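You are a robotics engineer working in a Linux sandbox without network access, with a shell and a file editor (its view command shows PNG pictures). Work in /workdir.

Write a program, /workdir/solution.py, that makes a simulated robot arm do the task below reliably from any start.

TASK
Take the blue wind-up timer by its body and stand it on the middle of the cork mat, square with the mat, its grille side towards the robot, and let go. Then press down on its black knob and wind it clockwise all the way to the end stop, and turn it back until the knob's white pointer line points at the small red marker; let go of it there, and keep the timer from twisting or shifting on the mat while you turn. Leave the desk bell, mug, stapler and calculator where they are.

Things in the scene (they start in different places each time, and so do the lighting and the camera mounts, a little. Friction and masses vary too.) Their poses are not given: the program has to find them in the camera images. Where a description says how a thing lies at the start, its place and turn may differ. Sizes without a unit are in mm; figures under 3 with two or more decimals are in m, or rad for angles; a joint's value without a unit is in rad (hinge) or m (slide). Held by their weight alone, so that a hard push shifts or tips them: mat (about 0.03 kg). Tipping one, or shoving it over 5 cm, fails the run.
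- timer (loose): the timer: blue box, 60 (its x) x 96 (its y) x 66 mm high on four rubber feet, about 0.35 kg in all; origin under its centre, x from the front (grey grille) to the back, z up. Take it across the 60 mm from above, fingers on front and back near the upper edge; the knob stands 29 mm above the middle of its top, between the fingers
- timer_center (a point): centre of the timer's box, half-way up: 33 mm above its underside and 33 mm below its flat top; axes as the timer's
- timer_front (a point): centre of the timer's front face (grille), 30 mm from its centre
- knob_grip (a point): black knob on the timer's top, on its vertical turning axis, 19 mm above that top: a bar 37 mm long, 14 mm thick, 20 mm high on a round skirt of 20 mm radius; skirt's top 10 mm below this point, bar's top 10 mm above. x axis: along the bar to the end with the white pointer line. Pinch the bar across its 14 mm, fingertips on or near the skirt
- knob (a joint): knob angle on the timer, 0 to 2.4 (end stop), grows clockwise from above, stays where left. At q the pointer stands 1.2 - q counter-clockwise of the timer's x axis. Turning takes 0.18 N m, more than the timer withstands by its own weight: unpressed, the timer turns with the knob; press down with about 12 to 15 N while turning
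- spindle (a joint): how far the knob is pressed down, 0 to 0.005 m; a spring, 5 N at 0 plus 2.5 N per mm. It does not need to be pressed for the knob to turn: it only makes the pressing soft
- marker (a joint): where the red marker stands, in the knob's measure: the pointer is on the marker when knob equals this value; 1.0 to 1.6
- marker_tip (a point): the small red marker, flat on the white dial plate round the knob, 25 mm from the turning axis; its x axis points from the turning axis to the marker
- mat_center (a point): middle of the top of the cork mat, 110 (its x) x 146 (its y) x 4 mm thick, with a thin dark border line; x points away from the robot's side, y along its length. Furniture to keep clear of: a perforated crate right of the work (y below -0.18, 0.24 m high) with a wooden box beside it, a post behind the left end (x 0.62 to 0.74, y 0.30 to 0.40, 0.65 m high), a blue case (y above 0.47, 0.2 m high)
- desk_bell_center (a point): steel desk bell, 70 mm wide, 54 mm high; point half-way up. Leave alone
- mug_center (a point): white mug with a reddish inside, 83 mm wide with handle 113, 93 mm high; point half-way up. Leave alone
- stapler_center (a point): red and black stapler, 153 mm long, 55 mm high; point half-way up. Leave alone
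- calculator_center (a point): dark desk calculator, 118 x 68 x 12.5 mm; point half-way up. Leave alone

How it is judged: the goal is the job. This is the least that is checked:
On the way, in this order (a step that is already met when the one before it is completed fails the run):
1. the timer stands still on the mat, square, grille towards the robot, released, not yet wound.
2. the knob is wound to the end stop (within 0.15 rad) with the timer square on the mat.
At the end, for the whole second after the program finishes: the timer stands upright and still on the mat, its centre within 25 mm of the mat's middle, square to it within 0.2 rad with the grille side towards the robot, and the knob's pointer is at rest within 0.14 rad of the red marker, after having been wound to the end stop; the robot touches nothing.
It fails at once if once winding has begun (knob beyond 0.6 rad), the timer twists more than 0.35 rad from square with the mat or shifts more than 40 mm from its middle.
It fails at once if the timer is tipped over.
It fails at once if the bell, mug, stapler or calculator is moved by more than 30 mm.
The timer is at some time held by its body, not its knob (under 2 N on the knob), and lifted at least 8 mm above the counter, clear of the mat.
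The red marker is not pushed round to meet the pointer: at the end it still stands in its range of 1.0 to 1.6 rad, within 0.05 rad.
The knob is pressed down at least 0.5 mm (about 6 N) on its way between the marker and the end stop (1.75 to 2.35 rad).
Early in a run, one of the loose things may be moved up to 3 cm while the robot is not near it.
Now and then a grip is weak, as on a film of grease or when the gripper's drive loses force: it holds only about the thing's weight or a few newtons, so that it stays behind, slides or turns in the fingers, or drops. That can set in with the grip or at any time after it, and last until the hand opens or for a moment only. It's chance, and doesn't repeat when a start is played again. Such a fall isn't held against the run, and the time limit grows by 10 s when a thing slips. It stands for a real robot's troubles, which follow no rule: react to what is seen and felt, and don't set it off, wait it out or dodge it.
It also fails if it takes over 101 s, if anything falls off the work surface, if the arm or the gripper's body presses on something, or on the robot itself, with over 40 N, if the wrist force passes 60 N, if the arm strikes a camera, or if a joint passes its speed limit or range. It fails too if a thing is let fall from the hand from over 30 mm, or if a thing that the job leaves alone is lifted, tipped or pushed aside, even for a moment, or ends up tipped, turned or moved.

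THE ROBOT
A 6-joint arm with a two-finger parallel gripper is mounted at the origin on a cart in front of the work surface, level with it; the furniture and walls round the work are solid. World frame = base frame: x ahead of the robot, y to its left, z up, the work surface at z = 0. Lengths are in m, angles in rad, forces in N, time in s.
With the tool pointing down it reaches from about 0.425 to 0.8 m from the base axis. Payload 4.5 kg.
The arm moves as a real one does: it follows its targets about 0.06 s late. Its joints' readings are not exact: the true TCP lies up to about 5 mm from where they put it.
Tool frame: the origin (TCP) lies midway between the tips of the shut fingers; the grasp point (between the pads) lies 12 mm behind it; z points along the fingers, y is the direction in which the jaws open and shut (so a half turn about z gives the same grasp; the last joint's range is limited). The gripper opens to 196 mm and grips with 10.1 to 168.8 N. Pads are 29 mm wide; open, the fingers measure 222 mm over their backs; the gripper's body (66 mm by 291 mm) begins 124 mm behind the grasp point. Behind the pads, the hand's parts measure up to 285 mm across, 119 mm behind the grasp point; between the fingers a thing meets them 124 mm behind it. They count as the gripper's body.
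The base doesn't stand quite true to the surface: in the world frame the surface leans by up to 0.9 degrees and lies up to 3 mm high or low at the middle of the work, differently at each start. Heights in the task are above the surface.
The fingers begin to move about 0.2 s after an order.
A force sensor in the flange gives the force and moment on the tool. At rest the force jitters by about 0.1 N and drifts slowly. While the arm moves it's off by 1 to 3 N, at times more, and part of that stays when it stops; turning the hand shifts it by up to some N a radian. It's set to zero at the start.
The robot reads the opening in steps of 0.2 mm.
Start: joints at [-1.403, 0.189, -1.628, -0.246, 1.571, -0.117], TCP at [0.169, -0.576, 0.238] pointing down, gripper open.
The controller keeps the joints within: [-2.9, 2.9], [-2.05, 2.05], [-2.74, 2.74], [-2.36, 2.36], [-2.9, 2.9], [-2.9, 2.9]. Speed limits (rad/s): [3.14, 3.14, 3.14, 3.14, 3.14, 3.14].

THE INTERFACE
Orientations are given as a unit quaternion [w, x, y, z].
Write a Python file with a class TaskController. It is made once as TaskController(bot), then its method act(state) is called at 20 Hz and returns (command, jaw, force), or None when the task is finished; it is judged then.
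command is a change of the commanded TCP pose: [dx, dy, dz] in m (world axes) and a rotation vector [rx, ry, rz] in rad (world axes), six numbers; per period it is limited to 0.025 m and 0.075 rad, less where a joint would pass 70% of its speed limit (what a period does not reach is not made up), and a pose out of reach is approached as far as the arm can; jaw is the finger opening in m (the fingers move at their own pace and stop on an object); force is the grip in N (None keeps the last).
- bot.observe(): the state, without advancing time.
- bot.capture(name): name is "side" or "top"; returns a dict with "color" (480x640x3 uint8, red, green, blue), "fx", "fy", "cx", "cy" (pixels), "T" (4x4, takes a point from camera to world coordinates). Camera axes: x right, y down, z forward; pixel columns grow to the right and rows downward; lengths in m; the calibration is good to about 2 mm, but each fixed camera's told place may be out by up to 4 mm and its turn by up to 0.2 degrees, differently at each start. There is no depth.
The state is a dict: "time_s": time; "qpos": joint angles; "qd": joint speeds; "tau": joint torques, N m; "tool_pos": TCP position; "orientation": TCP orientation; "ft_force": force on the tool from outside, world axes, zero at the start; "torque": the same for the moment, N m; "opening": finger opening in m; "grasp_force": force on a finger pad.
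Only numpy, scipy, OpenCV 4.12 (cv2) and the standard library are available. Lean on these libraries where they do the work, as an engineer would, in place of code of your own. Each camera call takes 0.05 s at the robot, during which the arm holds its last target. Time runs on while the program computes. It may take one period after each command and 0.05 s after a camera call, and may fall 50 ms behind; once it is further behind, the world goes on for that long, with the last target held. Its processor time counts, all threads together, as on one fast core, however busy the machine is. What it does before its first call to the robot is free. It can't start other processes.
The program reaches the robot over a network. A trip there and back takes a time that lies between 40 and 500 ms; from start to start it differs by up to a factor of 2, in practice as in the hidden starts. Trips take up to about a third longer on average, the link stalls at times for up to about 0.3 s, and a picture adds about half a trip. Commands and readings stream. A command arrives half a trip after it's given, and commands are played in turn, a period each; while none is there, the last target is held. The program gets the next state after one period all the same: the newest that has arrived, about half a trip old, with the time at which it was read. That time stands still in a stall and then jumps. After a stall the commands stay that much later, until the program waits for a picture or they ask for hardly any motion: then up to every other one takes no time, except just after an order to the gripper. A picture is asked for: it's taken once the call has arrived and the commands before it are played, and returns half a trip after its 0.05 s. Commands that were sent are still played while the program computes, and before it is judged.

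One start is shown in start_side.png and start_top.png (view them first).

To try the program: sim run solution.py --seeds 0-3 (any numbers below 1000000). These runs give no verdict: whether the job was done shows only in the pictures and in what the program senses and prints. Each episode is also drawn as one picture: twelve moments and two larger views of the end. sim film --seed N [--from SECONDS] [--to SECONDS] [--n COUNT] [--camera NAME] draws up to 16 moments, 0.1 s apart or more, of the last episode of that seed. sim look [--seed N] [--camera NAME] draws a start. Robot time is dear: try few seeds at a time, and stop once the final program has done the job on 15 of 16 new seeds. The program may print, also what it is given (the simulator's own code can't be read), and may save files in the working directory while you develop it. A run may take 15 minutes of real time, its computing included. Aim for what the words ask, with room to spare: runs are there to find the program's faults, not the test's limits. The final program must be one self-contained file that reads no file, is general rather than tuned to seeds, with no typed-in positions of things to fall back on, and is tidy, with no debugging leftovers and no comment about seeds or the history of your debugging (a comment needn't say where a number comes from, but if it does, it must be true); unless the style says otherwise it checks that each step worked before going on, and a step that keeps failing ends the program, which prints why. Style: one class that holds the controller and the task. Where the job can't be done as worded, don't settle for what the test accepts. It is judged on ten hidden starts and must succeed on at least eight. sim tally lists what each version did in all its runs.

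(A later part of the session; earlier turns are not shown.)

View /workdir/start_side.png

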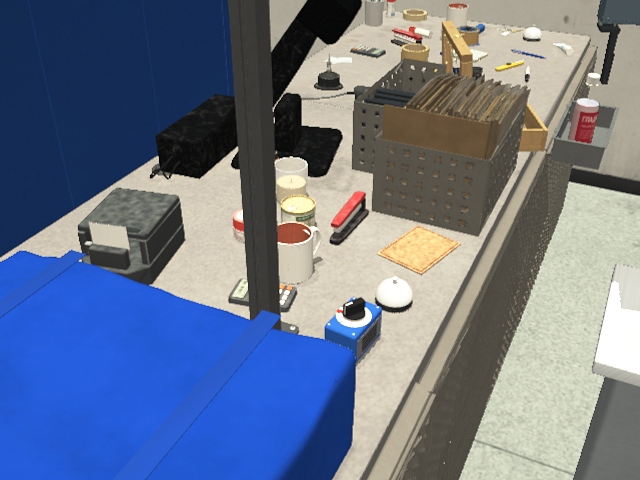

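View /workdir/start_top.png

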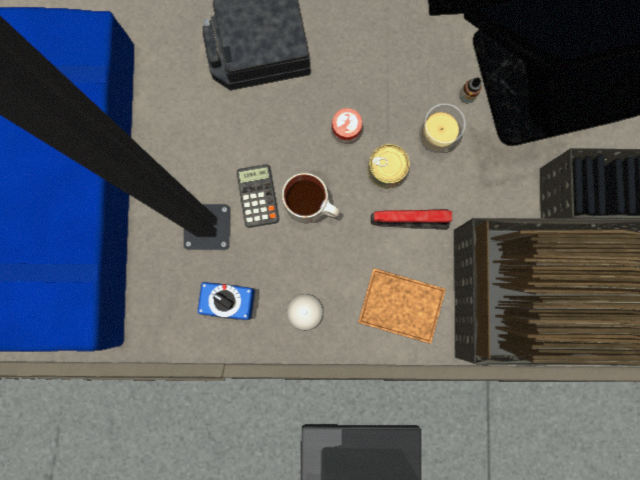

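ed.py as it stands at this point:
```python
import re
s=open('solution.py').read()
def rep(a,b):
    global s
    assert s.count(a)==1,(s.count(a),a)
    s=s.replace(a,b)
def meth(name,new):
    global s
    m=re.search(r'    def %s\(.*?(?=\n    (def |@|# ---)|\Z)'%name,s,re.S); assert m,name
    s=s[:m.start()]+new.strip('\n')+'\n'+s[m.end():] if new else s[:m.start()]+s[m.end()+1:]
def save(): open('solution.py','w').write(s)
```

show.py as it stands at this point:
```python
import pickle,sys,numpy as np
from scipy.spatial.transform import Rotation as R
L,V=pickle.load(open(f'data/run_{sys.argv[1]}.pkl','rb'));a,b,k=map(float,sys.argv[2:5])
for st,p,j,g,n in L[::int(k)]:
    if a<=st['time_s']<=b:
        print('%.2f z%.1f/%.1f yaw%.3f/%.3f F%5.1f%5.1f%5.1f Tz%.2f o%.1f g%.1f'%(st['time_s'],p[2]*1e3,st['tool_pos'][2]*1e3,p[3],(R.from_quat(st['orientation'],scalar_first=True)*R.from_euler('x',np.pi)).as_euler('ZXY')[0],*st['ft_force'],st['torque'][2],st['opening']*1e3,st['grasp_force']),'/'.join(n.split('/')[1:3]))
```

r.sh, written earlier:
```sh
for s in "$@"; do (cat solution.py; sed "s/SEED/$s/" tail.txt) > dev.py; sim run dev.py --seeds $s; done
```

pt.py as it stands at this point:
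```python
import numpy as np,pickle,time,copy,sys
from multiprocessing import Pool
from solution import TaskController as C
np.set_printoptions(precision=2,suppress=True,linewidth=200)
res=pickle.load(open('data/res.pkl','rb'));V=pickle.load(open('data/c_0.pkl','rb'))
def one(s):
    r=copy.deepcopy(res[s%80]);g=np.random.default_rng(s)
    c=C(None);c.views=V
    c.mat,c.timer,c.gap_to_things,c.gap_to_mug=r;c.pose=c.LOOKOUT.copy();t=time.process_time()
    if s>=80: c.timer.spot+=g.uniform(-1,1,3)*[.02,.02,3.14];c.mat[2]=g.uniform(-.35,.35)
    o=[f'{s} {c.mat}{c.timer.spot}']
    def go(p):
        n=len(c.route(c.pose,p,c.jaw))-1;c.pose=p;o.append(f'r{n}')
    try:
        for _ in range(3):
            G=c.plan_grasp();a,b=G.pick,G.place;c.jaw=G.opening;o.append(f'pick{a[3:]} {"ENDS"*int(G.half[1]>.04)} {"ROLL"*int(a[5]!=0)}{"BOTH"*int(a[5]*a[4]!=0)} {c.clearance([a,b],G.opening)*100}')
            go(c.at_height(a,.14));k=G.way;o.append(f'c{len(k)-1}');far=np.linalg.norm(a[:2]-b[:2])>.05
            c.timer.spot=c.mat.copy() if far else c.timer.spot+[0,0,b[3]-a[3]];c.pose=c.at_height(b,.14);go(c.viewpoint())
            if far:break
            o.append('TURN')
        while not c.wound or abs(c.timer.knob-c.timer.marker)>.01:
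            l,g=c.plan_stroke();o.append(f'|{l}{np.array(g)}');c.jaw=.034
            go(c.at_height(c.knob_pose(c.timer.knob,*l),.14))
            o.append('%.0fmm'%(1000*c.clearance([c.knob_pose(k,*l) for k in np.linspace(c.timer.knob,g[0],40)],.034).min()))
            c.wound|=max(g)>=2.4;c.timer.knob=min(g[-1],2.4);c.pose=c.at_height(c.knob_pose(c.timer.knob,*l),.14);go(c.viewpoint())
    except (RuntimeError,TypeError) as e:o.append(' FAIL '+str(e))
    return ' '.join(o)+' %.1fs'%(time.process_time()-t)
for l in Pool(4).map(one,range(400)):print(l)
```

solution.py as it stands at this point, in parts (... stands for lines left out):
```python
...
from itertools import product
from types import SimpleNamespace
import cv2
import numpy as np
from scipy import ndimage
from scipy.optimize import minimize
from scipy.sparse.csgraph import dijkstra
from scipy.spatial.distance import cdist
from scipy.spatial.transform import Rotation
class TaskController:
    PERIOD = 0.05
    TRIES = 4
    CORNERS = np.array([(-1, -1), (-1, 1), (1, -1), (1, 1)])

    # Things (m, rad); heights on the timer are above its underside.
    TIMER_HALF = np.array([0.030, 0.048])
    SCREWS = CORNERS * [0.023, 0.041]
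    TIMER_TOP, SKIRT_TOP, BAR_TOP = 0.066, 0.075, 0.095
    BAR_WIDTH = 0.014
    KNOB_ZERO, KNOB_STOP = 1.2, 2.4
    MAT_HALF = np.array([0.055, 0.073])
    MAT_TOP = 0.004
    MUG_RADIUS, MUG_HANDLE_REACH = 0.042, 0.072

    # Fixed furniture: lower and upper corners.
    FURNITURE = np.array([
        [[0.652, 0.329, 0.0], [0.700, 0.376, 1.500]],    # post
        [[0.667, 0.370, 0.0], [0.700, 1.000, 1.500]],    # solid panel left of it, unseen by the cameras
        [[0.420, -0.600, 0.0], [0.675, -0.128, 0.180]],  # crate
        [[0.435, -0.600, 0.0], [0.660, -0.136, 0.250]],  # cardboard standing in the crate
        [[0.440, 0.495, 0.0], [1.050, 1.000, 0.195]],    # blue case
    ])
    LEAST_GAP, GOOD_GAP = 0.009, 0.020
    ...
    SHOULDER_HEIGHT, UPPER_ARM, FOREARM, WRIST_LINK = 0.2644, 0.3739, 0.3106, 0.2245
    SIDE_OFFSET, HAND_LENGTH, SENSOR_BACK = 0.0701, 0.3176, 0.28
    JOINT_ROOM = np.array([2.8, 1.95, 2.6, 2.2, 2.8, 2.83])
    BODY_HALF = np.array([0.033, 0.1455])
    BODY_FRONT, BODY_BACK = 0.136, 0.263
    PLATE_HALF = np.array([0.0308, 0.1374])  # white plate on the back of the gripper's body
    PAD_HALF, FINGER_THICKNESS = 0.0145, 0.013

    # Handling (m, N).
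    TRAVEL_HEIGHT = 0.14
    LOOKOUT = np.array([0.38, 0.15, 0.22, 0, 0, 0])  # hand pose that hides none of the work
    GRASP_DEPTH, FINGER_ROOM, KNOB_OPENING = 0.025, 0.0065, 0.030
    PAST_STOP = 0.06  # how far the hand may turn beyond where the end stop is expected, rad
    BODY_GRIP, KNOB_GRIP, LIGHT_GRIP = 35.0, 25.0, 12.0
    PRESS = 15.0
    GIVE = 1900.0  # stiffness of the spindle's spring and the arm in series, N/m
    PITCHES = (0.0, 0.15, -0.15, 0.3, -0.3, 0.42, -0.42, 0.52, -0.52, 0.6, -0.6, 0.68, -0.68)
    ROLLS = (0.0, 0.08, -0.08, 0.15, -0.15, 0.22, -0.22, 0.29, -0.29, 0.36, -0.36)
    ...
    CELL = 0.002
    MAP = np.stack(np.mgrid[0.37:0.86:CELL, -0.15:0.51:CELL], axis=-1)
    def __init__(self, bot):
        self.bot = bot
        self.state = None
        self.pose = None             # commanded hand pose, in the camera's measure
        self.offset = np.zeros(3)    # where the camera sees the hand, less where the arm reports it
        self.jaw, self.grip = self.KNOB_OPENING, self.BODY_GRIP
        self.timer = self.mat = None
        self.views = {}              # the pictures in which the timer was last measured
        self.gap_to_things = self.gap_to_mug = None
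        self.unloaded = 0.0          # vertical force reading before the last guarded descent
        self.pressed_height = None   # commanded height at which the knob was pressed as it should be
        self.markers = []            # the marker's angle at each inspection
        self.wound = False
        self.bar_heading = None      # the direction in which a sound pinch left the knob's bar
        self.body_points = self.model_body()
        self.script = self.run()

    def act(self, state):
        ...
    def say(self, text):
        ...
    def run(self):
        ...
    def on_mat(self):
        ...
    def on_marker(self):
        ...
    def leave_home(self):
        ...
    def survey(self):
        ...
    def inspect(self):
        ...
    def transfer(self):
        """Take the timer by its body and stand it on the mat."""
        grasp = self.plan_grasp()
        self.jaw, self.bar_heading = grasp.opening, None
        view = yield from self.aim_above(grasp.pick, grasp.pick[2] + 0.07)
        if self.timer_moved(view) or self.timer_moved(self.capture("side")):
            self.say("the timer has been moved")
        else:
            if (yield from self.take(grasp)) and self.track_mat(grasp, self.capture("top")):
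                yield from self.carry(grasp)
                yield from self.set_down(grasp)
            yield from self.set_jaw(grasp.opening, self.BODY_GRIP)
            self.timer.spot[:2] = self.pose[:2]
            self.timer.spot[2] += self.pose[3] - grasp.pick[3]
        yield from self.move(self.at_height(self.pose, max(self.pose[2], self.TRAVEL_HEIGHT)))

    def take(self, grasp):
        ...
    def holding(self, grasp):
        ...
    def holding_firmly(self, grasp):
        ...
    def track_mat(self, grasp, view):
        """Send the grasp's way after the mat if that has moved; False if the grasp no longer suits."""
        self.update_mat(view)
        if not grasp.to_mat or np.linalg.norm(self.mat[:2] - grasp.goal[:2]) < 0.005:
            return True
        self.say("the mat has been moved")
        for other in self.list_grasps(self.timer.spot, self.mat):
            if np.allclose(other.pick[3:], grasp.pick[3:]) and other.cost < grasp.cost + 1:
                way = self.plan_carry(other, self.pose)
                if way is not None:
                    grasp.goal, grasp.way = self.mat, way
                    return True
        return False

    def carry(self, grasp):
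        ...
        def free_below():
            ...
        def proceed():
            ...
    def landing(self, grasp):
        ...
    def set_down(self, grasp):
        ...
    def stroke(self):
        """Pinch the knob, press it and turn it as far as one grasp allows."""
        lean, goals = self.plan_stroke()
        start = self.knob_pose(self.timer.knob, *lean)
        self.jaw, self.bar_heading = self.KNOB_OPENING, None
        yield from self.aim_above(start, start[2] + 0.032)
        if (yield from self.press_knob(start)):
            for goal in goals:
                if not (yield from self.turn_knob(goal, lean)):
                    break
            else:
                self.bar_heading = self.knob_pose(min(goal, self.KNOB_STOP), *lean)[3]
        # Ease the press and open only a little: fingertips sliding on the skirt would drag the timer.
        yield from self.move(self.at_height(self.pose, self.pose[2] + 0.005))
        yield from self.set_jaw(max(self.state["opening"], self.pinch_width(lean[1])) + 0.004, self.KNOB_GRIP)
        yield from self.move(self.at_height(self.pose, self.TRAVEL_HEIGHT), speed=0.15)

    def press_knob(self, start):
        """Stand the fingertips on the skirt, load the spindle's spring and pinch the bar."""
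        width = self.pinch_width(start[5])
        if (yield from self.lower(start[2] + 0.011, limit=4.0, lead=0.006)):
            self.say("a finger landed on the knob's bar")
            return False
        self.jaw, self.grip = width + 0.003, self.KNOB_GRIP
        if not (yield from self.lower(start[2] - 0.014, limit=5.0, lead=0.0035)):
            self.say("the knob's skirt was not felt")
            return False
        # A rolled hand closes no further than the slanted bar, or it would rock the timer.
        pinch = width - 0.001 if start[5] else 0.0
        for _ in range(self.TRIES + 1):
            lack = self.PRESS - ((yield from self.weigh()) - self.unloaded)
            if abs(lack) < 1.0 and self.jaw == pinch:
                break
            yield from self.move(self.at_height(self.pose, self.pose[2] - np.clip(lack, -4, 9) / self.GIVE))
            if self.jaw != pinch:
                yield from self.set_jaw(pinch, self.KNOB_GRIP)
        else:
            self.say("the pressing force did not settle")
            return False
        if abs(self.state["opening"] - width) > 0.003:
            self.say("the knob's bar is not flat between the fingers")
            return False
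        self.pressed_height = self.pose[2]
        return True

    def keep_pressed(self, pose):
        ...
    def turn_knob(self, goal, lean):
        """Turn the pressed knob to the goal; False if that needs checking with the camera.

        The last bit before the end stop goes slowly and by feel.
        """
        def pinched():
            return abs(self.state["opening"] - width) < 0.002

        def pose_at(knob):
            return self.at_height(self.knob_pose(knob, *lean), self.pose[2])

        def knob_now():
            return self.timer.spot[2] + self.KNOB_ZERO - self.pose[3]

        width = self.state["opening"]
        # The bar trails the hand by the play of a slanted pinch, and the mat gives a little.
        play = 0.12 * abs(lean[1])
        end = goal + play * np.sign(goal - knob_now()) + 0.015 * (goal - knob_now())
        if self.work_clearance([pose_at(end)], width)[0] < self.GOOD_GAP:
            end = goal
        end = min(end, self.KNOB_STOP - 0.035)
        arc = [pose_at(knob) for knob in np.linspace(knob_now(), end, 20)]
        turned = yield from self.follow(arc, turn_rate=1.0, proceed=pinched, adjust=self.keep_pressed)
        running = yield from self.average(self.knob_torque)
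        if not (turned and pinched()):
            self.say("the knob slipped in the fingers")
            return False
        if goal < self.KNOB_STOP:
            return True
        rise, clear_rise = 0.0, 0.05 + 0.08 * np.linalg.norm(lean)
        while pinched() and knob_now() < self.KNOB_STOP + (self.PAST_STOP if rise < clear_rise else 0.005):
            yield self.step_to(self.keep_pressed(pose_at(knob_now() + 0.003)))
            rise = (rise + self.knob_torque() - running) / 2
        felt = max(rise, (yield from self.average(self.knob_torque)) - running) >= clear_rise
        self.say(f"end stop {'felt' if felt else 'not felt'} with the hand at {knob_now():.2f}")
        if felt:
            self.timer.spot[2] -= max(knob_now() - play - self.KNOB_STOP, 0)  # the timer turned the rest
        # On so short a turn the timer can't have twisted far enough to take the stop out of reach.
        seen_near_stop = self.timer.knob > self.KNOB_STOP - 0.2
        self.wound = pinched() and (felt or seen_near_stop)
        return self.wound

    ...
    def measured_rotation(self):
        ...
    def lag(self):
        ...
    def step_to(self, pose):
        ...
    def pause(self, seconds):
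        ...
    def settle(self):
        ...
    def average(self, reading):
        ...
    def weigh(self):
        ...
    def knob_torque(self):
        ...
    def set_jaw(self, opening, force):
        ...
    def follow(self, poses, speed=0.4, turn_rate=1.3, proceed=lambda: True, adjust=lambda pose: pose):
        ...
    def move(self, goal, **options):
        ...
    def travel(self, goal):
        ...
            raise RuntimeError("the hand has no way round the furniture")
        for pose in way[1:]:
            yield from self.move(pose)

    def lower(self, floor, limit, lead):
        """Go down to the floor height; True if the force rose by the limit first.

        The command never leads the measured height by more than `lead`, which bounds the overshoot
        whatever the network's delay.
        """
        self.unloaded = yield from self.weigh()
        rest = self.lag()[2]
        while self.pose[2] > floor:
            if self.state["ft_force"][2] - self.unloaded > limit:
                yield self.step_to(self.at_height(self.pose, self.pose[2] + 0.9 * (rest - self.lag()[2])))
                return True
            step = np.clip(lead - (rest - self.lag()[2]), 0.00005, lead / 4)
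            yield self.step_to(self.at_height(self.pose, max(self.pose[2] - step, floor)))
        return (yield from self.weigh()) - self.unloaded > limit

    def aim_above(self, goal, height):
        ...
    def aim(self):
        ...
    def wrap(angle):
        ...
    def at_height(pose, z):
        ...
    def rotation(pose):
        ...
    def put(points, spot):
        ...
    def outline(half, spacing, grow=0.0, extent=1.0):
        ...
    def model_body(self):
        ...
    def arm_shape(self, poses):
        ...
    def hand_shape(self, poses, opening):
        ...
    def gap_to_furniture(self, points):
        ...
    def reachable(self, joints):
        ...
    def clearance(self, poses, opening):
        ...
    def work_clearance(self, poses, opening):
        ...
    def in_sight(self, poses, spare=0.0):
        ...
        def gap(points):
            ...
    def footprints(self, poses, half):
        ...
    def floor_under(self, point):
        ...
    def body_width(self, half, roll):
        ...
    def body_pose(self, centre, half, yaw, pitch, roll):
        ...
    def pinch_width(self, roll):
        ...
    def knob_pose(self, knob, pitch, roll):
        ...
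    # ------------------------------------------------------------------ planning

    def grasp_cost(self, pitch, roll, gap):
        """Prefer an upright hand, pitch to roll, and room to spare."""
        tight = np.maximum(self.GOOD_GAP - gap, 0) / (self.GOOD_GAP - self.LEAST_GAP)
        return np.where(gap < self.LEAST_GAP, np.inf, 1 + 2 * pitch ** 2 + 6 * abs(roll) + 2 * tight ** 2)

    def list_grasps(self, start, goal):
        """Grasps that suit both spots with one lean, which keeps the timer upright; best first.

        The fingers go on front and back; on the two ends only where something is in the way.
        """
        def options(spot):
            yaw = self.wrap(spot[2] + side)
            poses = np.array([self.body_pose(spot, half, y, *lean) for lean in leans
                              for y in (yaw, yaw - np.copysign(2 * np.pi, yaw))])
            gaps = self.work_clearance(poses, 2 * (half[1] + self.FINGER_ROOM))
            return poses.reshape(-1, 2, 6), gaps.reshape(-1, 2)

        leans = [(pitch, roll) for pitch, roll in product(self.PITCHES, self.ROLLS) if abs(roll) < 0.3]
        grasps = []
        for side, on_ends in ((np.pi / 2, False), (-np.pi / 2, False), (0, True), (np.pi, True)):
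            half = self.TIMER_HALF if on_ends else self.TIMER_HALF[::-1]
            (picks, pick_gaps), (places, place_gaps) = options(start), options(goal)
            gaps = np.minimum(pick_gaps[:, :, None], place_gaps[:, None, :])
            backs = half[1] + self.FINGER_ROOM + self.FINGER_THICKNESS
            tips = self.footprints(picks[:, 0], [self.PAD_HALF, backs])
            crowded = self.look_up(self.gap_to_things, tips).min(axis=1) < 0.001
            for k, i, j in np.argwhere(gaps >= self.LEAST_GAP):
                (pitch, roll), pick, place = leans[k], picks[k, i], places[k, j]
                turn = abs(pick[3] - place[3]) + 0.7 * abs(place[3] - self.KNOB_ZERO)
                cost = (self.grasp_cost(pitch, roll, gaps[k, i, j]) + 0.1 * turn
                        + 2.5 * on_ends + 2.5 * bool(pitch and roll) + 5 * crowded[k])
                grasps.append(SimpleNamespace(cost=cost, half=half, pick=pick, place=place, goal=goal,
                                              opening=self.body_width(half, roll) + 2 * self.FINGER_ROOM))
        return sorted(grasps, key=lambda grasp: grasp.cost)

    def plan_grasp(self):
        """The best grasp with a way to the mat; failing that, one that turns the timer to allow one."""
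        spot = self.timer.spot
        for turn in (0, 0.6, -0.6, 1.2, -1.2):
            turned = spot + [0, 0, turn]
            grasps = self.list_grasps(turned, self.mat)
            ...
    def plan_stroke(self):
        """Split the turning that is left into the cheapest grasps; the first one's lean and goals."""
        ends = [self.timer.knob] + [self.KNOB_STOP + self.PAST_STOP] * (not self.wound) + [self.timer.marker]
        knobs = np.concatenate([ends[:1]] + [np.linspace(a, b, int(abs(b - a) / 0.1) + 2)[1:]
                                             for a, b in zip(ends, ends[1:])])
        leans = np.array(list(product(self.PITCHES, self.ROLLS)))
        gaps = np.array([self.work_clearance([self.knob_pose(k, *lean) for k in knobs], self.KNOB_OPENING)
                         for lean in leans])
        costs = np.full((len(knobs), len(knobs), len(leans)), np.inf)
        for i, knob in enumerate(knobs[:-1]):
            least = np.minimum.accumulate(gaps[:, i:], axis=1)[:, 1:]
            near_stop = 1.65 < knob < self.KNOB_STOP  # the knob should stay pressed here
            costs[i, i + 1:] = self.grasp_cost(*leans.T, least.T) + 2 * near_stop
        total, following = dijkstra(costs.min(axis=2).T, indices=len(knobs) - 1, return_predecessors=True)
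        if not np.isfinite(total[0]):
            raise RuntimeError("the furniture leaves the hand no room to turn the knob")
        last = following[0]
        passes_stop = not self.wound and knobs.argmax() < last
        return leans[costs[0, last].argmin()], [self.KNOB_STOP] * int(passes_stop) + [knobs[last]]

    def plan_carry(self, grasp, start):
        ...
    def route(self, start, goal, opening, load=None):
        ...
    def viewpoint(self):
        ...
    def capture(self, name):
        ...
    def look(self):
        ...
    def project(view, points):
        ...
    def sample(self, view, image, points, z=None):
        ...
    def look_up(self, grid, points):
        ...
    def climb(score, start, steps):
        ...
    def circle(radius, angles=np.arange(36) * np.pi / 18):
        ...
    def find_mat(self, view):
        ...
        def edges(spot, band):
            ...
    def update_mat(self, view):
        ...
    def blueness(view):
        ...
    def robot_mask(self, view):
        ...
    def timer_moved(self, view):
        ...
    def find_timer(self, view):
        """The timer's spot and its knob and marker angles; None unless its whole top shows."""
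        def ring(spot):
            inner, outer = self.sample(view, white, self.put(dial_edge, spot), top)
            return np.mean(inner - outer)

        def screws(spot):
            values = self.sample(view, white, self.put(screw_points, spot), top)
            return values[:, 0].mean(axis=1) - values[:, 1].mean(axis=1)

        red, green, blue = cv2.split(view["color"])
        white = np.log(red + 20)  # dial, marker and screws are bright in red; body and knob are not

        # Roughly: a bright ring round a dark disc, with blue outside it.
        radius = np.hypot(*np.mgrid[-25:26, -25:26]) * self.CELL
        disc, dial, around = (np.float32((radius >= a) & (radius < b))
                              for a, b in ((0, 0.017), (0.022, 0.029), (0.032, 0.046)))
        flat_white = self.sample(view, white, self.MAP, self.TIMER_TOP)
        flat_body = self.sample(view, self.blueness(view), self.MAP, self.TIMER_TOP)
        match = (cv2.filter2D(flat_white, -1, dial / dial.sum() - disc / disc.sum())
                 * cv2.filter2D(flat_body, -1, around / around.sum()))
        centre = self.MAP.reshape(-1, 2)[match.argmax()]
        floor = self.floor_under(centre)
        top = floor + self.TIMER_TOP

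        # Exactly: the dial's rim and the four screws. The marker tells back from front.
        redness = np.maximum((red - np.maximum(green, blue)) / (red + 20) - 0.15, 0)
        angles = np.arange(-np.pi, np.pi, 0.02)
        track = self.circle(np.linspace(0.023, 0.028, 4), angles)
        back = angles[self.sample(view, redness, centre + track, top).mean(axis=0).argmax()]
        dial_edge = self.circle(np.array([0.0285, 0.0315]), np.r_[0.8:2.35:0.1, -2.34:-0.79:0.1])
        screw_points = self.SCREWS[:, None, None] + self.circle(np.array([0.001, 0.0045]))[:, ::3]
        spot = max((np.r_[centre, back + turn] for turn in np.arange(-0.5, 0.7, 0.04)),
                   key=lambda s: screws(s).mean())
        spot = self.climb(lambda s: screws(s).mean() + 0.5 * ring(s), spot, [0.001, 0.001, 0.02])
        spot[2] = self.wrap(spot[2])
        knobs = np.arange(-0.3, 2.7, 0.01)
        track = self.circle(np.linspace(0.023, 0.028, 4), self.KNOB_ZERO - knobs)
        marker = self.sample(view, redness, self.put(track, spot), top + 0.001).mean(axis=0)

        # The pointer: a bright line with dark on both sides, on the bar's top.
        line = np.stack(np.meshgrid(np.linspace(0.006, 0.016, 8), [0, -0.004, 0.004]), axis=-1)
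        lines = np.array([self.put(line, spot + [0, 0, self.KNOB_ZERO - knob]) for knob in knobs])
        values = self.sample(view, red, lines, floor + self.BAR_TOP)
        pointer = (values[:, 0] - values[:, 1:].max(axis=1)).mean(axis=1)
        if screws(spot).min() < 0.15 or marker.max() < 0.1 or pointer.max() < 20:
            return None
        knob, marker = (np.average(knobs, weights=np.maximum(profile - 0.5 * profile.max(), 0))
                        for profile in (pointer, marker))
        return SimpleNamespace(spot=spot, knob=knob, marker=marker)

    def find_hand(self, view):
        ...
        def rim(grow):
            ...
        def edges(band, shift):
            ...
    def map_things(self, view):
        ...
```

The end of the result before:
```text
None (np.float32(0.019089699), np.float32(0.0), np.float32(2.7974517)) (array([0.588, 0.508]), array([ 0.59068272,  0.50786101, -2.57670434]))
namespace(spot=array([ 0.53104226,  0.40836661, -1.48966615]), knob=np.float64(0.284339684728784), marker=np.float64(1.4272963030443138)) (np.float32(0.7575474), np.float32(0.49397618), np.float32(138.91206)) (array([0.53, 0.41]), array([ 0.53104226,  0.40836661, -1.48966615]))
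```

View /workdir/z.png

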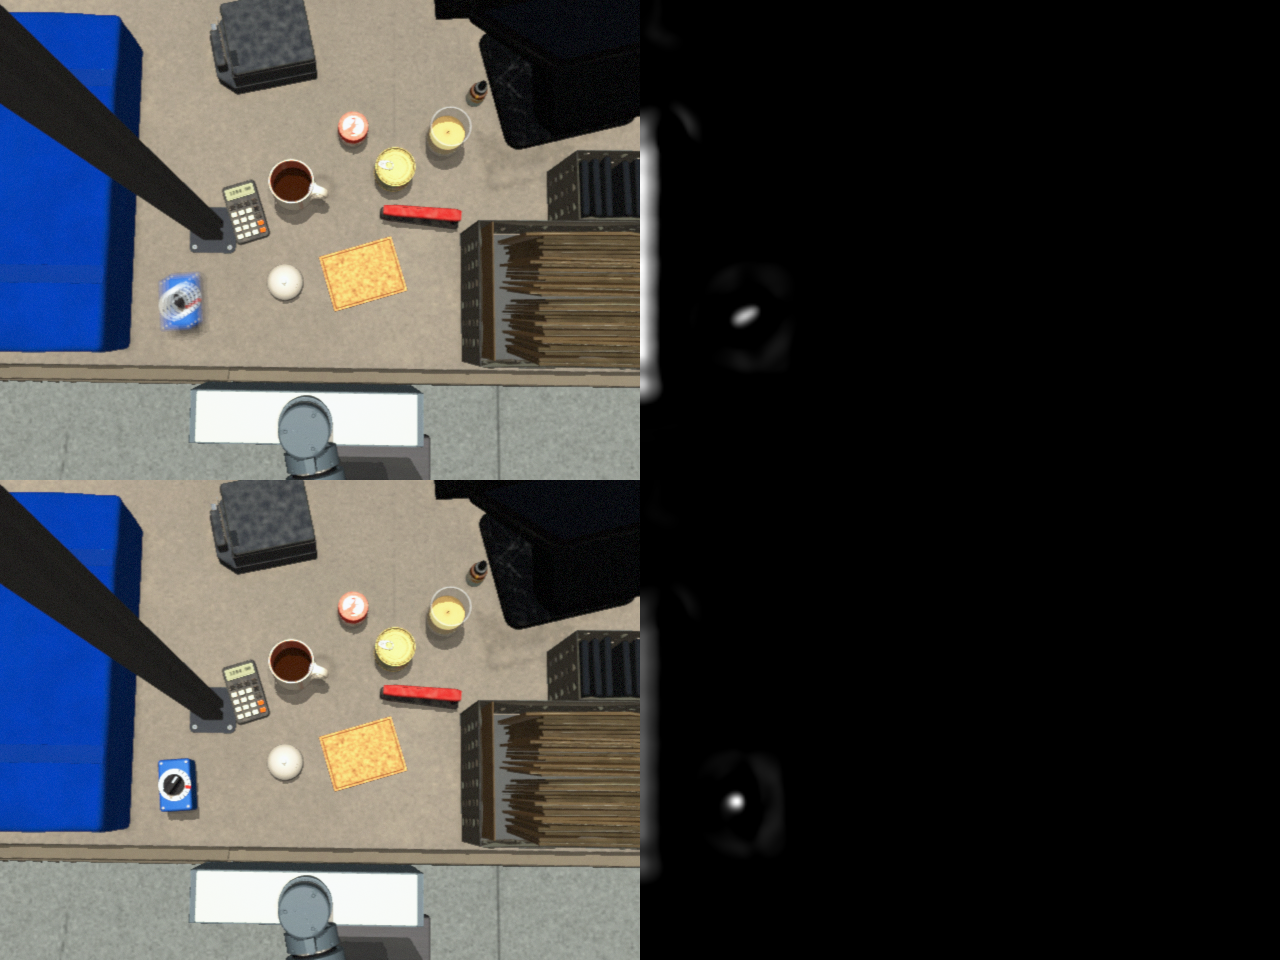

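```bash
cd /workdir; cat > e9.py <<'E'
from ed import *
rep("        centre = self.MAP.reshape(-1, 2)[match.argmax()]\n        floor","        match[self.MAP[..., 1] > 0.47] = 0  # the blue case\n        centre = self.MAP.reshape(-1, 2)[match.argmax()]\n        floor")
rep('''        The command never leads the measured height by more than `lead`, which bounds the overshoot
        whatever the network's delay.''','''        The command all but stops once it is `lead` below the measured height, which limits the
        overshoot whatever the network's delay.''')
save()
E
python3 e9.py; md5sum solution.py; sim run solution.py --seeds 200-207
```

```text
eefda96950c58e7f1cb2ec3006706274  solution.py
seed 200: ran (33.07 s, 1.19 s of it while the program computed)
  peaks (forces smoothed over 0.04 s; joint_speed as a share of its limit): {'wrist_N': 18.37, 'joint_speed': 0.52}
  printed:
      6.8 s  the timer has been moved
      8.2 s  timer 275.6 mm and +1.309 rad from the mat's middle, knob 0.08, marker 1.44
     12.1 s  a finger met something beside the timer
     14.5 s  timer 275.5 mm and +1.311 rad from the mat's middle, knob 0.08, marker 1.44
     31.4 s  timer 3.5 mm and +0.002 rad from the mat's middle, knob 0.07, marker 1.44
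     31.4 s  giving up: the furniture leaves the hand no room to turn the knob
seed 201: ran (43.78 s, 1.06 s of it while the program computed)
  peaks (forces smoothed over 0.04 s; joint_speed as a share of its limit): {'wrist_N': 18.31, 'joint_speed': 0.48}
  printed:
      7.3 s  the timer has been moved
      9.0 s  timer 328.0 mm and +0.045 rad from the mat's middle, knob 0.22, marker 1.56
     25.6 s  timer 3.6 mm and -0.004 rad from the mat's middle, knob 0.21, marker 1.55
     38.1 s  end stop felt with the hand at 2.43
     42.3 s  timer 2.6 mm and +0.004 rad from the mat's middle, knob 1.59, marker 1.55
     42.3 s  done
seed 202: ran (47.03 s, 1.45 s of it while the program computed)
  peaks (forces smoothed over 0.04 s; joint_speed as a share of its limit): {'wrist_N': 15.51, 'joint_speed': 0.48}
  printed:
     11.8 s  the mat has been moved
     27.6 s  timer 2.6 mm and +0.006 rad from the mat's middle, knob 0.19, marker 1.17
     40.5 s  end stop felt with the hand at 2.43
     45.6 s  timer 2.6 mm and +0.003 rad from the mat's middle, knob 1.17, marker 1.16
     45.6 s  done
seed 203: ran (84.71 s, 1.84 s of it while the program computed)
  peaks (forces smoothed over 0.04 s; joint_speed as a share of its limit): {'wrist_N': 21.64, 'joint_speed': 0.51}
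  printed:
      7.7 s  the timer has been moved
      9.1 s  timer 290.6 mm and +0.156 rad from the mat's middle, knob 0.13, marker 1.15
     27.5 s  timer 4.5 mm and +0.004 rad from the mat's middle, knob 0.11, marker 1.14
     41.0 s  end stop not felt with the hand at 2.46
     43.7 s  timer 2.5 mm and -0.009 rad from the mat's middle, knob 2.25, marker 1.13
     54.5 s  end stop felt with the hand at 2.41
     58.5 s  timer 2.4 mm and -0.005 rad from the mat's middle, knob 2.10, marker 1.13
     71.3 s  timer 3.2 mm and +0.032 rad from the mat's middle, knob 1.33, marker 1.13
     83.3 s  timer 3.2 mm and +0.039 rad from the mat's middle, knob 1.15, marker 1.13
     83.3 s  done
seed 204: ran (42.08 s, 0.87 s of it while the program computed)
  peaks (forces smoothed over 0.04 s; joint_speed as a share of its limit): {'wrist_N': 18.97, 'joint_speed': 0.4}
  printed:
     23.7 s  timer 0.4 mm and -0.001 rad from the mat's middle, knob 0.26, marker 1.24
     35.8 s  end stop felt with the hand at 2.44
     40.6 s  timer 1.0 mm and +0.015 rad from the mat's middle, knob 1.24, marker 1.24
     40.6 s  done
seed 205: ran (65.66 s, 1.44 s of it while the program computed)
  peaks (forces smoothed over 0.04 s; joint_speed as a share of its limit): {'wrist_N': 21.88, 'joint_speed': 0.51}
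  printed:
     12.8 s  the mat has been moved
     23.5 s  timer 3.7 mm and -0.003 rad from the mat's middle, knob 0.31, marker 1.27
     36.8 s  timer 3.7 mm and -0.004 rad from the mat's middle, knob 1.94, marker 1.27
     47.7 s  end stop felt with the hand at 2.43
     51.6 s  timer 3.8 mm and -0.005 rad from the mat's middle, knob 1.99, marker 1.27
     64.2 s  timer 4.0 mm and +0.026 rad from the mat's middle, knob 1.29, marker 1.27
     64.2 s  done
seed 206: ran (48.96 s, 0.9 s of it while the program computed)
  peaks (forces smoothed over 0.04 s; joint_speed as a share of its limit): {'wrist_N': 14.86, 'joint_speed': 0.47}
  printed:
      6.7 s  the timer has been moved
      8.5 s  timer 149.1 mm and +1.939 rad from the mat's middle, knob 0.26, marker 1.55
     27.6 s  timer 4.0 mm and -0.003 rad from the mat's middle, knob 0.24, marker 1.54
     42.7 s  end stop felt with the hand at 2.42
     47.5 s  timer 4.0 mm and -0.001 rad from the mat's middle, knob 1.55, marker 1.54
     47.5 s  done
seed 207: ran (68.62 s, 1.26 s of it while the program computed)
  peaks (forces smoothed over 0.04 s; joint_speed as a share of its limit): {'wrist_N': 21.65, 'joint_speed': 0.43}
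  printed:
      8.2 s  the timer has been moved
     13.7 s  timer 284.7 mm and +2.834 rad from the mat's middle, knob 0.12, marker 1.56
     37.4 s  timer 2.1 mm and +0.003 rad from the mat's middle, knob 0.18, marker 1.56
     50.5 s  end stop not felt with the hand at 2.46
     53.2 s  timer 2.3 mm and -0.001 rad from the mat's middle, knob 2.33, marker 1.56
     62.4 s  end stop felt with the hand at 2.42
     67.2 s  timer 2.8 mm and +0.005 rad from the mat's middle, knob 1.57, marker 1.55
     67.2 s  done
seed 200 drawn, picture: /workdir/pics/film_45_200.png
seed 201 drawn, picture: /workdir/pics/film_45_201.png
seed 202 drawn, picture: /workdir/pics/film_45_202.png
seed 203 drawn, picture: /workdir/pics/film_45_203.png
seed 204 drawn, picture: /workdir/pics/film_45_204.png
seed 205 drawn, picture: /workdir/pics/film_45_205.png
seed 206 drawn, picture: /workdir/pics/film_45_206.png
seed 207 drawn, picture: /workdir/pics/film_45_207.png
8 run
```

View /workdir/pics/film_45_200.png

```bash
cd /workdir; bash r.sh 200 | grep -v "moved [ts]"; python3 show.py 200 10.3 12.8 2
```

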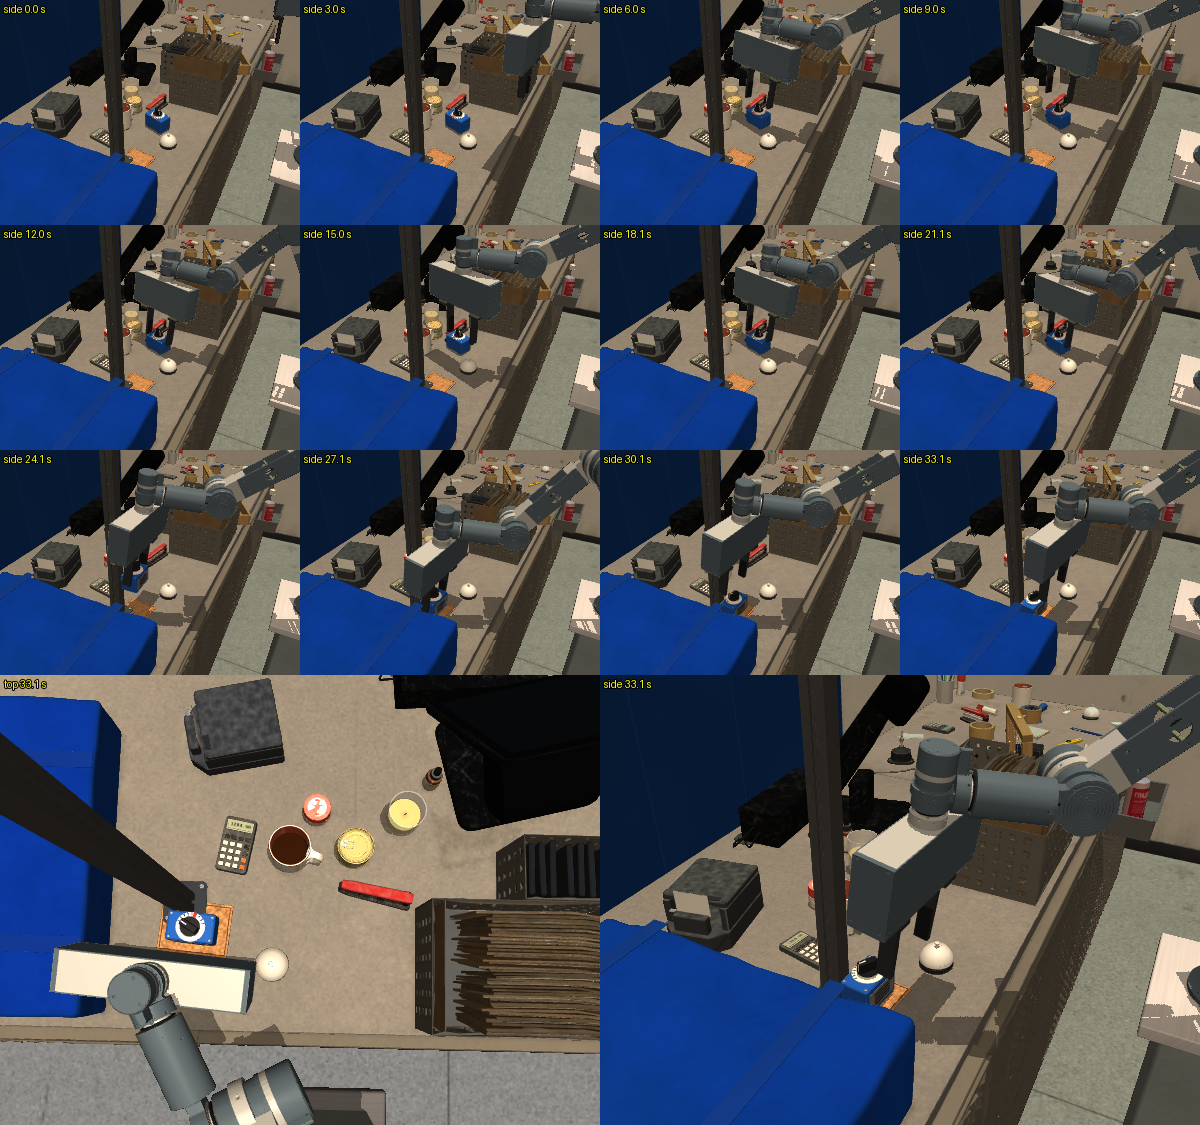

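```text
seed 200: ran (57.04 s, 1.57 s of it while the program computed)
  peaks (forces smoothed over 0.04 s; joint_speed as a share of its limit): {'wrist_N': 24.52, 'joint_speed': 0.52}
  printed:
      3.9 s    mat [ 0.6152  0.3232 -0.085 ]
      3.9 s    timer [0.6312 0.0766 1.2289] 0.079
      6.4 s    hand [-0.0032 -0.0031  0.    ] at [ 0.6318  0.0783  0.111   1.2289 -0.15    0.    ]
      6.8 s  the timer has been moved
      8.2 s    mat [ 0.6152  0.3231 -0.0845]
      8.2 s    timer [0.6403 0.0488 1.2266] 0.084
      8.2 s  timer 275.5 mm and +1.311 rad from the mat's middle, knob 0.08, marker 1.45
      9.5 s    hand [-0.0032 -0.0029  0.    ] at [ 0.6409  0.0505  0.111   1.2266 -0.15    0.    ]
     11.9 s  a finger met something beside the timer
     14.3 s    mat [ 0.6152  0.3232 -0.0845]
     14.3 s    timer [0.6403 0.0488 1.2256] 0.076
     14.3 s  timer 275.5 mm and +1.310 rad from the mat's middle, knob 0.08, marker 1.45
     16.1 s    hand [-0.0033 -0.0032  0.    ] at [ 0.6409  0.0505  0.111   1.2256 -0.15    0.    ]
     21.5 s    mat [ 0.6152  0.3232 -0.0846]
     24.5 s    hand [-0.003  -0.0031  0.    ] at [ 0.617   0.323   0.161  -0.0845 -0.15    0.    ]
     24.6 s    mat None
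     31.6 s    mat [ 0.616   0.323  -0.0887]
     31.6 s    timer [ 0.6112  0.3239 -0.0864] 0.07
     31.6 s  timer 4.9 mm and +0.002 rad from the mat's middle, knob 0.07, marker 1.44
     34.2 s    hand [-0.0032 -0.0044  0.    ] at [ 0.6097  0.3247  0.127   1.0439 -0.6     0.36  ]
     45.9 s    mat [ 0.6159  0.3274 -0.1522]
     45.9 s    timer [ 0.6105  0.3281 -0.186 ] 1.894
     45.9 s  timer 5.4 mm and -0.034 rad from the mat's middle, knob 1.93, marker 1.44
     47.2 s    hand [-0.0041 -0.003   0.    ] at [ 0.6118  0.3291  0.128  -0.9139 -0.68    0.36  ]
     55.4 s    mat [ 0.6174  0.3286 -0.1279]
     55.4 s    timer [ 0.612   0.3292 -0.1613] 1.974
     55.4 s  timer 5.4 mm and -0.033 rad from the mat's middle, knob 2.01, marker 1.43
     55.4 s  giving up: the furniture leaves the hand no room to turn the knob
seed 200 drawn, picture: /workdir/pics/film_46_200.png
1 run
10.37 z84.0/84.1 yaw1.227/1.226 F  0.6  0.2 -1.2 Tz0.01 o109.1 g0.0 take/lower
10.47 z84.0/84.2 yaw1.227/1.226 F  0.6  0.3 -0.1 Tz0.01 o109.1 g0.0 take/lower
10.56 z82.5/84.2 yaw1.227/1.226 F  0.5  0.0  0.6 Tz0.00 o109.1 g0.0 take/lower
10.68 z79.5/84.2 yaw1.227/1.227 F  0.8  0.3  0.5 Tz0.03 o109.1 g0.0 take/lower
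10.78 z77.5/83.8 yaw1.227/1.227 F  0.9  0.7  0.8 Tz0.02 o109.1 g0.0 take/lower
10.88 z75.4/80.6 yaw1.227/1.227 F  0.2  0.8 -0.6 Tz0.03 o109.1 g0.0 take/lower
10.95 z72.4/78.6 yaw1.227/1.227 F  0.7  0.6 -0.6 Tz0.04 o109.1 g0.0 take/lower
11.07 z70.1/76.3 yaw1.227/1.227 F  0.8  1.0  0.4 Tz0.03 o109.1 g0.0 take/lower
11.17 z67.3/73.2 yaw1.227/1.227 F  0.9  1.0  0.5 Tz0.04 o109.1 g0.0 take/lower
11.25 z65.0/71.2 yaw1.227/1.227 F  0.1 -0.1  0.2 Tz-0.01 o109.1 g0.0 take/lower
11.37 z62.0/68.1 yaw1.227/1.227 F  0.2  0.3  0.2 Tz0.01 o109.1 g0.0 take/lower
11.46 z59.4/65.7 yaw1.227/1.227 F  0.1  0.5  0.5 Tz0.04 o109.1 g0.0 take/lower
11.57 z56.5/62.5 yaw1.227/1.227 F  0.3  0.7 -0.2 Tz0.02 o109.1 g0.0 take/lower
11.66 z54.0/60.2 yaw1.227/1.227 F  0.2  0.2 -0.3 Tz0.01 o109.1 g0.0 take/lower
11.78 z51.0/57.1 yaw1.227/1.227 F  1.2 -0.3  0.8 Tz0.03 o109.1 g0.0 take/lower
11.87 z54.7/55.5 yaw1.227/1.227 F -1.7  0.9  8.9 Tz0.06 o109.1 g3.8 take/lower
11.97 z54.7/54.8 yaw1.227/1.227 F -4.2  0.8 19.1 Tz0.11 o109.1 g8.5 set_jaw/pause
12.07 z54.7/54.7 yaw1.227/1.227 F -0.0  0.7 -0.0 Tz0.05 o109.1 g0.0 set_jaw/pause
12.16 z54.7/54.3 yaw1.227/1.227 F  1.2  0.3 -0.2 Tz0.01 o109.1 g0.0 set_jaw/pause
12.27 z54.7/54.3 yaw1.227/1.227 F  0.5  0.5 -0.2 Tz0.02 o109.1 g0.0 set_jaw/pause
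12.35 z54.7/54.5 yaw1.227/1.227 F  1.1 -0.1 -0.1 Tz0.01 o109.1 g0.0 set_jaw/pause
12.46 z54.7/54.8 yaw1.227/1.227 F  0.7  0.1 -0.2 Tz0.00 o109.1 g0.0 set_jaw/pause
12.56 z61.5/55.1 yaw1.227/1.227 F  0.8  0.1 -0.1 Tz0.01 o109.1 g0.0 move/follow
12.68 z79.6/55.6 yaw1.227/1.227 F  0.2  0.4 -1.3 Tz0.02 o109.1 g0.0 move/follow
12.76 z103.4/60.4 yaw1.227/1.227 F -0.1 -0.7 -4.1 Tz0.02 o109.1 g0.0 move/follow
```

```bash
cd /workdir; cp solution.py data/v_a.py; cat > e10.py <<'E'
from ed import *
rep("    BAR_WIDTH = 0.014\n","    BAR_WIDTH, BAR_LENGTH = 0.014, 0.037\n")
rep("self.pinch_width(lean[1])","self.pinch_width(*lean[1:])")
rep("self.press_knob(start))","self.press_knob(start, lean))")
rep('''    def press_knob(self, start):
        """Stand the fingertips on the skirt, load the spindle's spring and pinch the bar."""
        width = self.pinch_width(start[5])
        if (yield from self.lower(start[2] + 0.011, limit=4.0, lead=0.006)):
            self.say("a finger landed on the knob's bar")
            return False
        self.jaw, self.grip = width + 0.003, self.KNOB_GRIP
''','''    def press_knob(self, start, lean):
        """Stand the fingertips on the skirt, load the spindle's spring and pinch the bar.

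        Beyond the bar's ends there is no skirt to stand on, so there the pinch carries the press.
        """
        _, roll, on_ends = lean
        width = self.pinch_width(roll, on_ends)
        if (yield from self.lower(start[2] + (0.007 if on_ends else 0.011), limit=4.0, lead=0.006)):
            self.say("a finger landed on the knob's bar")
            return False
        if on_ends:
            yield from self.set_jaw(0.0, self.BODY_GRIP)
        else:
            self.jaw, self.grip = width + 0.003, self.KNOB_GRIP
''')
rep("the knob's skirt was not felt","the knob's spring was not felt")
rep("width - 0.001 if start[5] else 0.0","width - 0.001 if roll else 0.0")
rep('''            return abs(self.state["opening"] - width) < 0.002
''','''            return (abs(self.state["opening"] - width) < 0.002
                    and self.state["ft_force"][2] - self.unloaded > 0.45 * self.PRESS)
''')
rep('''        width = self.state["opening"]
''','''        pitch, roll, on_ends = lean
        width = self.state["opening"]
''')
rep("0.12 * abs(lean[1])","0.12 * abs(roll)")
rep("np.linalg.norm(lean)","np.hypot(pitch, roll)")
rep("        turned = yield from self.follow(arc, turn_rate=1.0, ","        rate = 0.45 if on_ends else 1.0  # slow where a slip would take the press away\n        turned = yield from self.follow(arc, turn_rate=rate, ")
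meth('pinch_width','''
    def pinch_width(self, roll, on_ends):
        """Opening at which the fingers meet the bar."""
        if on_ends:
            return self.BAR_LENGTH
        slant = np.sin(abs(roll))
        height = self.BAR_TOP - self.SKIRT_TOP - self.FINGER_THICKNESS * slant
        return self.BAR_WIDTH * np.cos(roll) + height * slant

    def knob_opening(self, on_ends):
        """Opening that passes over the bar."""
        return self.pinch_width(0.0, on_ends) + 2 * self.KNOB_ROOM
''')
meth('knob_pose','''
    def knob_pose(self, knob, pitch, roll, on_ends):
        """Pinch of the bar's sides or ends at a knob angle, with the fingertips at the skirt's level."""
        x, y, yaw = self.timer.spot + [0, 0, self.KNOB_ZERO - knob]
        skirt, dip = self.MAT_TOP + self.SKIRT_TOP, self.PAD_HALF * np.sin(abs(pitch))
        if on_ends:
            return np.array([x, y, skirt + dip / 2, yaw + np.pi / 2, pitch, roll])
        half = self.pinch_width(roll, on_ends) / 2
        aside = np.sign(roll) * (half * np.cos(roll) - self.BAR_WIDTH / 2)
        height = skirt + dip + (half + self.FINGER_THICKNESS) * np.sin(abs(roll))
        return np.array([x - aside * np.sin(yaw), y + aside * np.cos(yaw), height, yaw, pitch, roll])
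''')
rep("FINGER_ROOM, KNOB_OPENING = 0.025, 0.0065, 0.030","FINGER_ROOM, KNOB_ROOM = 0.025, 0.0065, 0.008")
rep("self.jaw, self.grip = self.KNOB_OPENING, self.BODY_GRIP","self.jaw, self.grip = 0.07, self.BODY_GRIP")
rep("self.bar_heading = self.KNOB_OPENING, None","self.bar_heading = self.knob_opening(lean[2]), None")
rep("self.knob_pose(min(goal, self.KNOB_STOP), *lean)[3]","self.timer.spot[2] + self.KNOB_ZERO - min(goal, self.KNOB_STOP)")
rep('''the first one's lean and goals."""''','''the first one's lean and goals.

        A lean is (pitch, roll, on_ends). The bar is pinched by its ends only where the furniture
        leaves no good pinch across it.
        """''')
rep('''        leans = np.array(list(product(self.PITCHES, self.ROLLS)))
        gaps = np.array([self.work_clearance([self.knob_pose(k, *lean) for k in knobs], self.KNOB_OPENING)
                         for lean in leans])
''','''        leans = np.array([*product(self.PITCHES, self.ROLLS, [False]), *product(self.PITCHES[:7], [0], [True])])
        pitch, roll, on_ends = leans.T
        gaps = np.array([self.work_clearance([self.knob_pose(knob, *lean) for knob in knobs],
                                             self.knob_opening(lean[2])) for lean in leans])
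        awkward = 2.6 * on_ends + 8 * np.abs(pitch * roll)
''')
rep("self.grasp_cost(*leans.T, least.T) + 2 * near_stop","self.grasp_cost(pitch, roll, least.T) + awkward + 2 * near_stop")
rep('''        leans = np.array([*product(self.PITCHES, self.ROLLS, [False]), *product(self.PITCHES[:7], [0], [True])])
''','''        leans = np.array([*product(self.PITCHES, self.ROLLS, [False])]
                         + [(pitch, 0, True) for pitch in self.PITCHES if abs(pitch) < 0.5])
''')
rep("    def list_grasps(self, start, goal):","    def list_grasps(self, start, goal, room):")
rep('''        The fingers go on front and back; on the two ends only where something is in the way.
''','''        The fingers go on front and back; on the two ends only where something is in the way.
        They keep `room` from the other things.
''')
rep('''            crowded = self.look_up(self.gap_to_things, tips).min(axis=1) < 0.001
''','''            gaps[self.look_up(self.gap_to_things, tips).min(axis=1) < room] = 0
''')
rep(" + 5 * crowded[k])",")")
rep("self.list_grasps(self.timer.spot, self.mat):","self.list_grasps(self.timer.spot, self.mat, room=0.0):")
meth('plan_grasp','''
    def stopovers(self):
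        """Spots where the timer can be put down for a new grasp: in the open, or turned where it is."""
        rim = self.outline(self.TIMER_HALF, 0.01)
        spots = [np.array([x, y, self.mat[2]]) for y in (0.14, 0.1, 0.18, 0.06, 0.22) for x in (0.55, 0.49, 0.61)]
        free = [spot for spot in spots if self.look_up(self.gap_to_things, self.put(rim, spot)).min() > 0.04
                and not any(self.floor_under(point) for point in self.put(rim, spot))]
        turned = [self.timer.spot + [0, 0, turn] for turn in (0.6, -0.6, 1.2, -1.2)]
        return free[:2] + [spot for spot in turned
                           if self.look_up(self.gap_to_things, self.put(rim, spot)).min() > 0.012]

    def plan_grasp(self):
        """The best grasp with a way to the mat; failing that, to a stopover from which there is one."""
        for room, goal in product((0.006, 0.001), [self.mat] + self.stopovers()):
            to_mat = goal is self.mat
            if not (to_mat or self.list_grasps(goal, self.mat, room)):
                continue
            for grasp in self.list_grasps(self.timer.spot, goal, room)[:8]:
                above = self.at_height(grasp.pick, self.TRAVEL_HEIGHT)
                if self.route(self.pose, above, grasp.opening) is not None:
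                    grasp.way, grasp.to_mat = self.plan_carry(grasp, grasp.pick), to_mat
                    if grasp.way is not None:
                        return grasp
        raise RuntimeError("the hand has no room to bring the timer to the mat")
''')
rep('''        spots = [np.array([x, y, self.mat[2]]) for y in (0.14, 0.1, 0.18, 0.06, 0.22) for x in (0.55, 0.49, 0.61)]
''','''        spots = [np.array([x, y, self.mat[2]])
                 for y, x in product((0.14, 0.1, 0.18, 0.06, 0.22), (0.55, 0.49, 0.61))]
''')
save()
E
python3 e10.py; grep -n KNOB_OPENING solution.py
python3 - <<'E'
t=open('/workdir/pt.py').read()
t=t.replace("far=np.linalg.norm(a[:2]-b[:2])>.05","far=G.to_mat").replace("c.mat.copy() if far else c.timer.spot+[0,0,b[3]-a[3]]","G.goal.copy()").replace("o.append(f'|{l}{np.array(g)}')","o.append(f'|{l}{np.array(g)}'+'LONG'*int(l[2]))")
t=t.replace("c.mat[2]=g.uniform(-.35,.35)","c.mat[2]=g.uniform(-.35,.35)")
open('/workdir/pt.py','w').write(t)
E
OMP_NUM_THREADS=1 python3 pt.py > pt.txt; for k in ENDS ROLL BOTH TURN LONG FAIL; do echo $k $(grep -c $k pt.txt) $(head -80 pt.txt | grep -c $k); done; grep FAIL pt.txt | cut -c1-200; head -80 pt.txt | grep -E "LONG|TURN"; awk '{print $NF}' pt.txt | sort -n | tail -3
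cat > d2.py <<'E'
import pickle,numpy as np
from solution import TaskController as C
L,V=pickle.load(open('data/run_200.pkl','rb'));c=C(None);f=lambda i:dict(V[i][1],color=V[i][1]['color'].astype('f4'))
c.update_mat(f(0));c.timer=c.find_timer(f(0));c.map_things(f(0));c.timer=c.find_timer(f(2));c.pose=V[2][1]['pose']
print(c.look_up(c.gap_to_things,c.footprints([V[3][1]['pose']],[.0145,.0675])).min());g=c.plan_grasp();print(g.pick,g.place,g.half,g.to_mat)
E
python3 d2.py
```

```text
ENDS 39 7
ROLL 95 20
BOTH 20 5
TURN 9 3
LONG 37 4
FAIL 7 1
10 [0.61 0.35 0.24][ 0.51 -0.05  0.46] pick[2.03 0.15 0.  ]   [2.07 9.44] r1 c1 r1 TURN pick[ 0.24 -0.3   0.15] ENDS ROLLBOTH [8.06 2.67] r1 c1 r1  FAIL the furniture leaves the hand no room to turn t
90 [ 0.61  0.35 -0.06][ 0.5  -0.04  0.57] pick[2.14 0.3  0.  ]   [3.52 9.24] r1 c1 r1 TURN pick[-0.06 -0.15  0.15] ENDS ROLLBOTH [9.8  1.48] r1 c1 r1  FAIL the furniture leaves the hand no room to tur
250 [ 0.61  0.35 -0.19][ 0.5  -0.04 -2.21] pick[-2.21 -0.3   0.22] ENDS ROLLBOTH [2.76 1.73] r1 c2 r1  FAIL the furniture leaves the hand no room to turn the knob 0.5s
271 [ 0.56 -0.02 -0.18][0.6  0.32 3.66]  FAIL the hand has no room to bring the timer to the mat 0.2s
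280 [0.64 0.   0.19][0.59 0.4  0.58]  FAIL the hand has no room to bring the timer to the mat 0.9s
330 [ 0.61  0.35 -0.16][ 0.53 -0.03  2.49] pick[-2.22 -0.42  0.  ]   [ 2.8  12.37] r1 c2 r1 TURN pick[-0.16 -0.15  0.15] ENDS ROLLBOTH [9.89 1.2 ] r1 c1 r1  FAIL the furniture leaves the hand no room 
399 [ 0.5   0.01 -0.01][0.58 0.4  0.4 ]  FAIL the hand has no room to bring the timer to the mat 2.1s
6 [ 0.66  0.27 -0.12][ 0.52  0.09 -0.26] pick[ 1.31 -0.15  0.  ]   [12.42  4.23] r1 c1 r1 |[-0.42  0.    1.  ][2.4  1.06]LONG r1 25mm r1 0.5s
10 [0.61 0.35 0.24][ 0.51 -0.05  0.46] pick[2.03 0.15 0.  ]   [2.07 9.44] r1 c1 r1 TURN pick[ 0.24 -0.3   0.15] ENDS ROLLBOTH [8.06 2.67] r1 c1 r1  FAIL the furniture leaves the hand no room to turn the knob 1.1s
31 [ 0.56 -0.02 -0.23][0.59 0.3  3.02] pick[-0.12  0.    0.  ] ENDS  [1.99 2.73] r1 c1 r1 TURN pick[-1.09  0.68  0.08]  ROLLBOTH [1.61 6.99] r2 c3 r1 |[ 0.   -0.36  0.  ][2.4  1.34] r1 22mm r1 1.1s
38 [ 0.56  0.28 -0.01][ 0.54 -0.01  0.15] pick[ 1.72 -0.15  0.  ]   [4.68 3.23] r1 c3 r1 |[0. 0. 0.][1.49] r1 27mm r2 |[0. 0. 1.][2.4  1.32]LONG r2 37mm r1 0.8s
49 [0.6  0.3  0.27][0.59 0.06 1.3 ] pick[ 1.3  -0.15  0.  ] ENDS  [10.22  3.89] r1 c2 r1 |[-0.15  0.    0.  ][1.57] r1 28mm r1 |[-0.15  0.    1.  ][2.4  1.57]LONG r1 19mm r1 |[-0.15  0.    0.  ][1.07] r1 28mm r1 0.9s
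68 [0.56 0.31 0.01][0.54 0.03 0.15] pick[ 1.72 -0.3   0.  ]   [5.45 2.47] r1 c2 r1 |[0. 0. 0.][1.59] r1 21mm r2 |[-0.3  0.   1. ][2.4  1.13]LONG r2 61mm r1 0.9s
79 [ 0.5   0.01 -0.09][ 0.58  0.39 -0.01] pick[ 3.13  0.15 -0.29] ENDS ROLLBOTH [2.58 1.4 ] r1 c1 r1 TURN pick[ 0.96 -0.42  0.  ]   [1.21 1.21] r2 c3 r1 |[ 0.   -0.15  0.  ][2.4  1.59] r1 19mm r1 2.0s
1.3s
2.0s
2.1s
0.0
[ 0.64026313  0.04876748  0.041      -0.34421707  0.          0.        ] [0.64026313 0.04876748 0.041      0.85578293 0.         0.        ] [0.048 0.03 ] False
```

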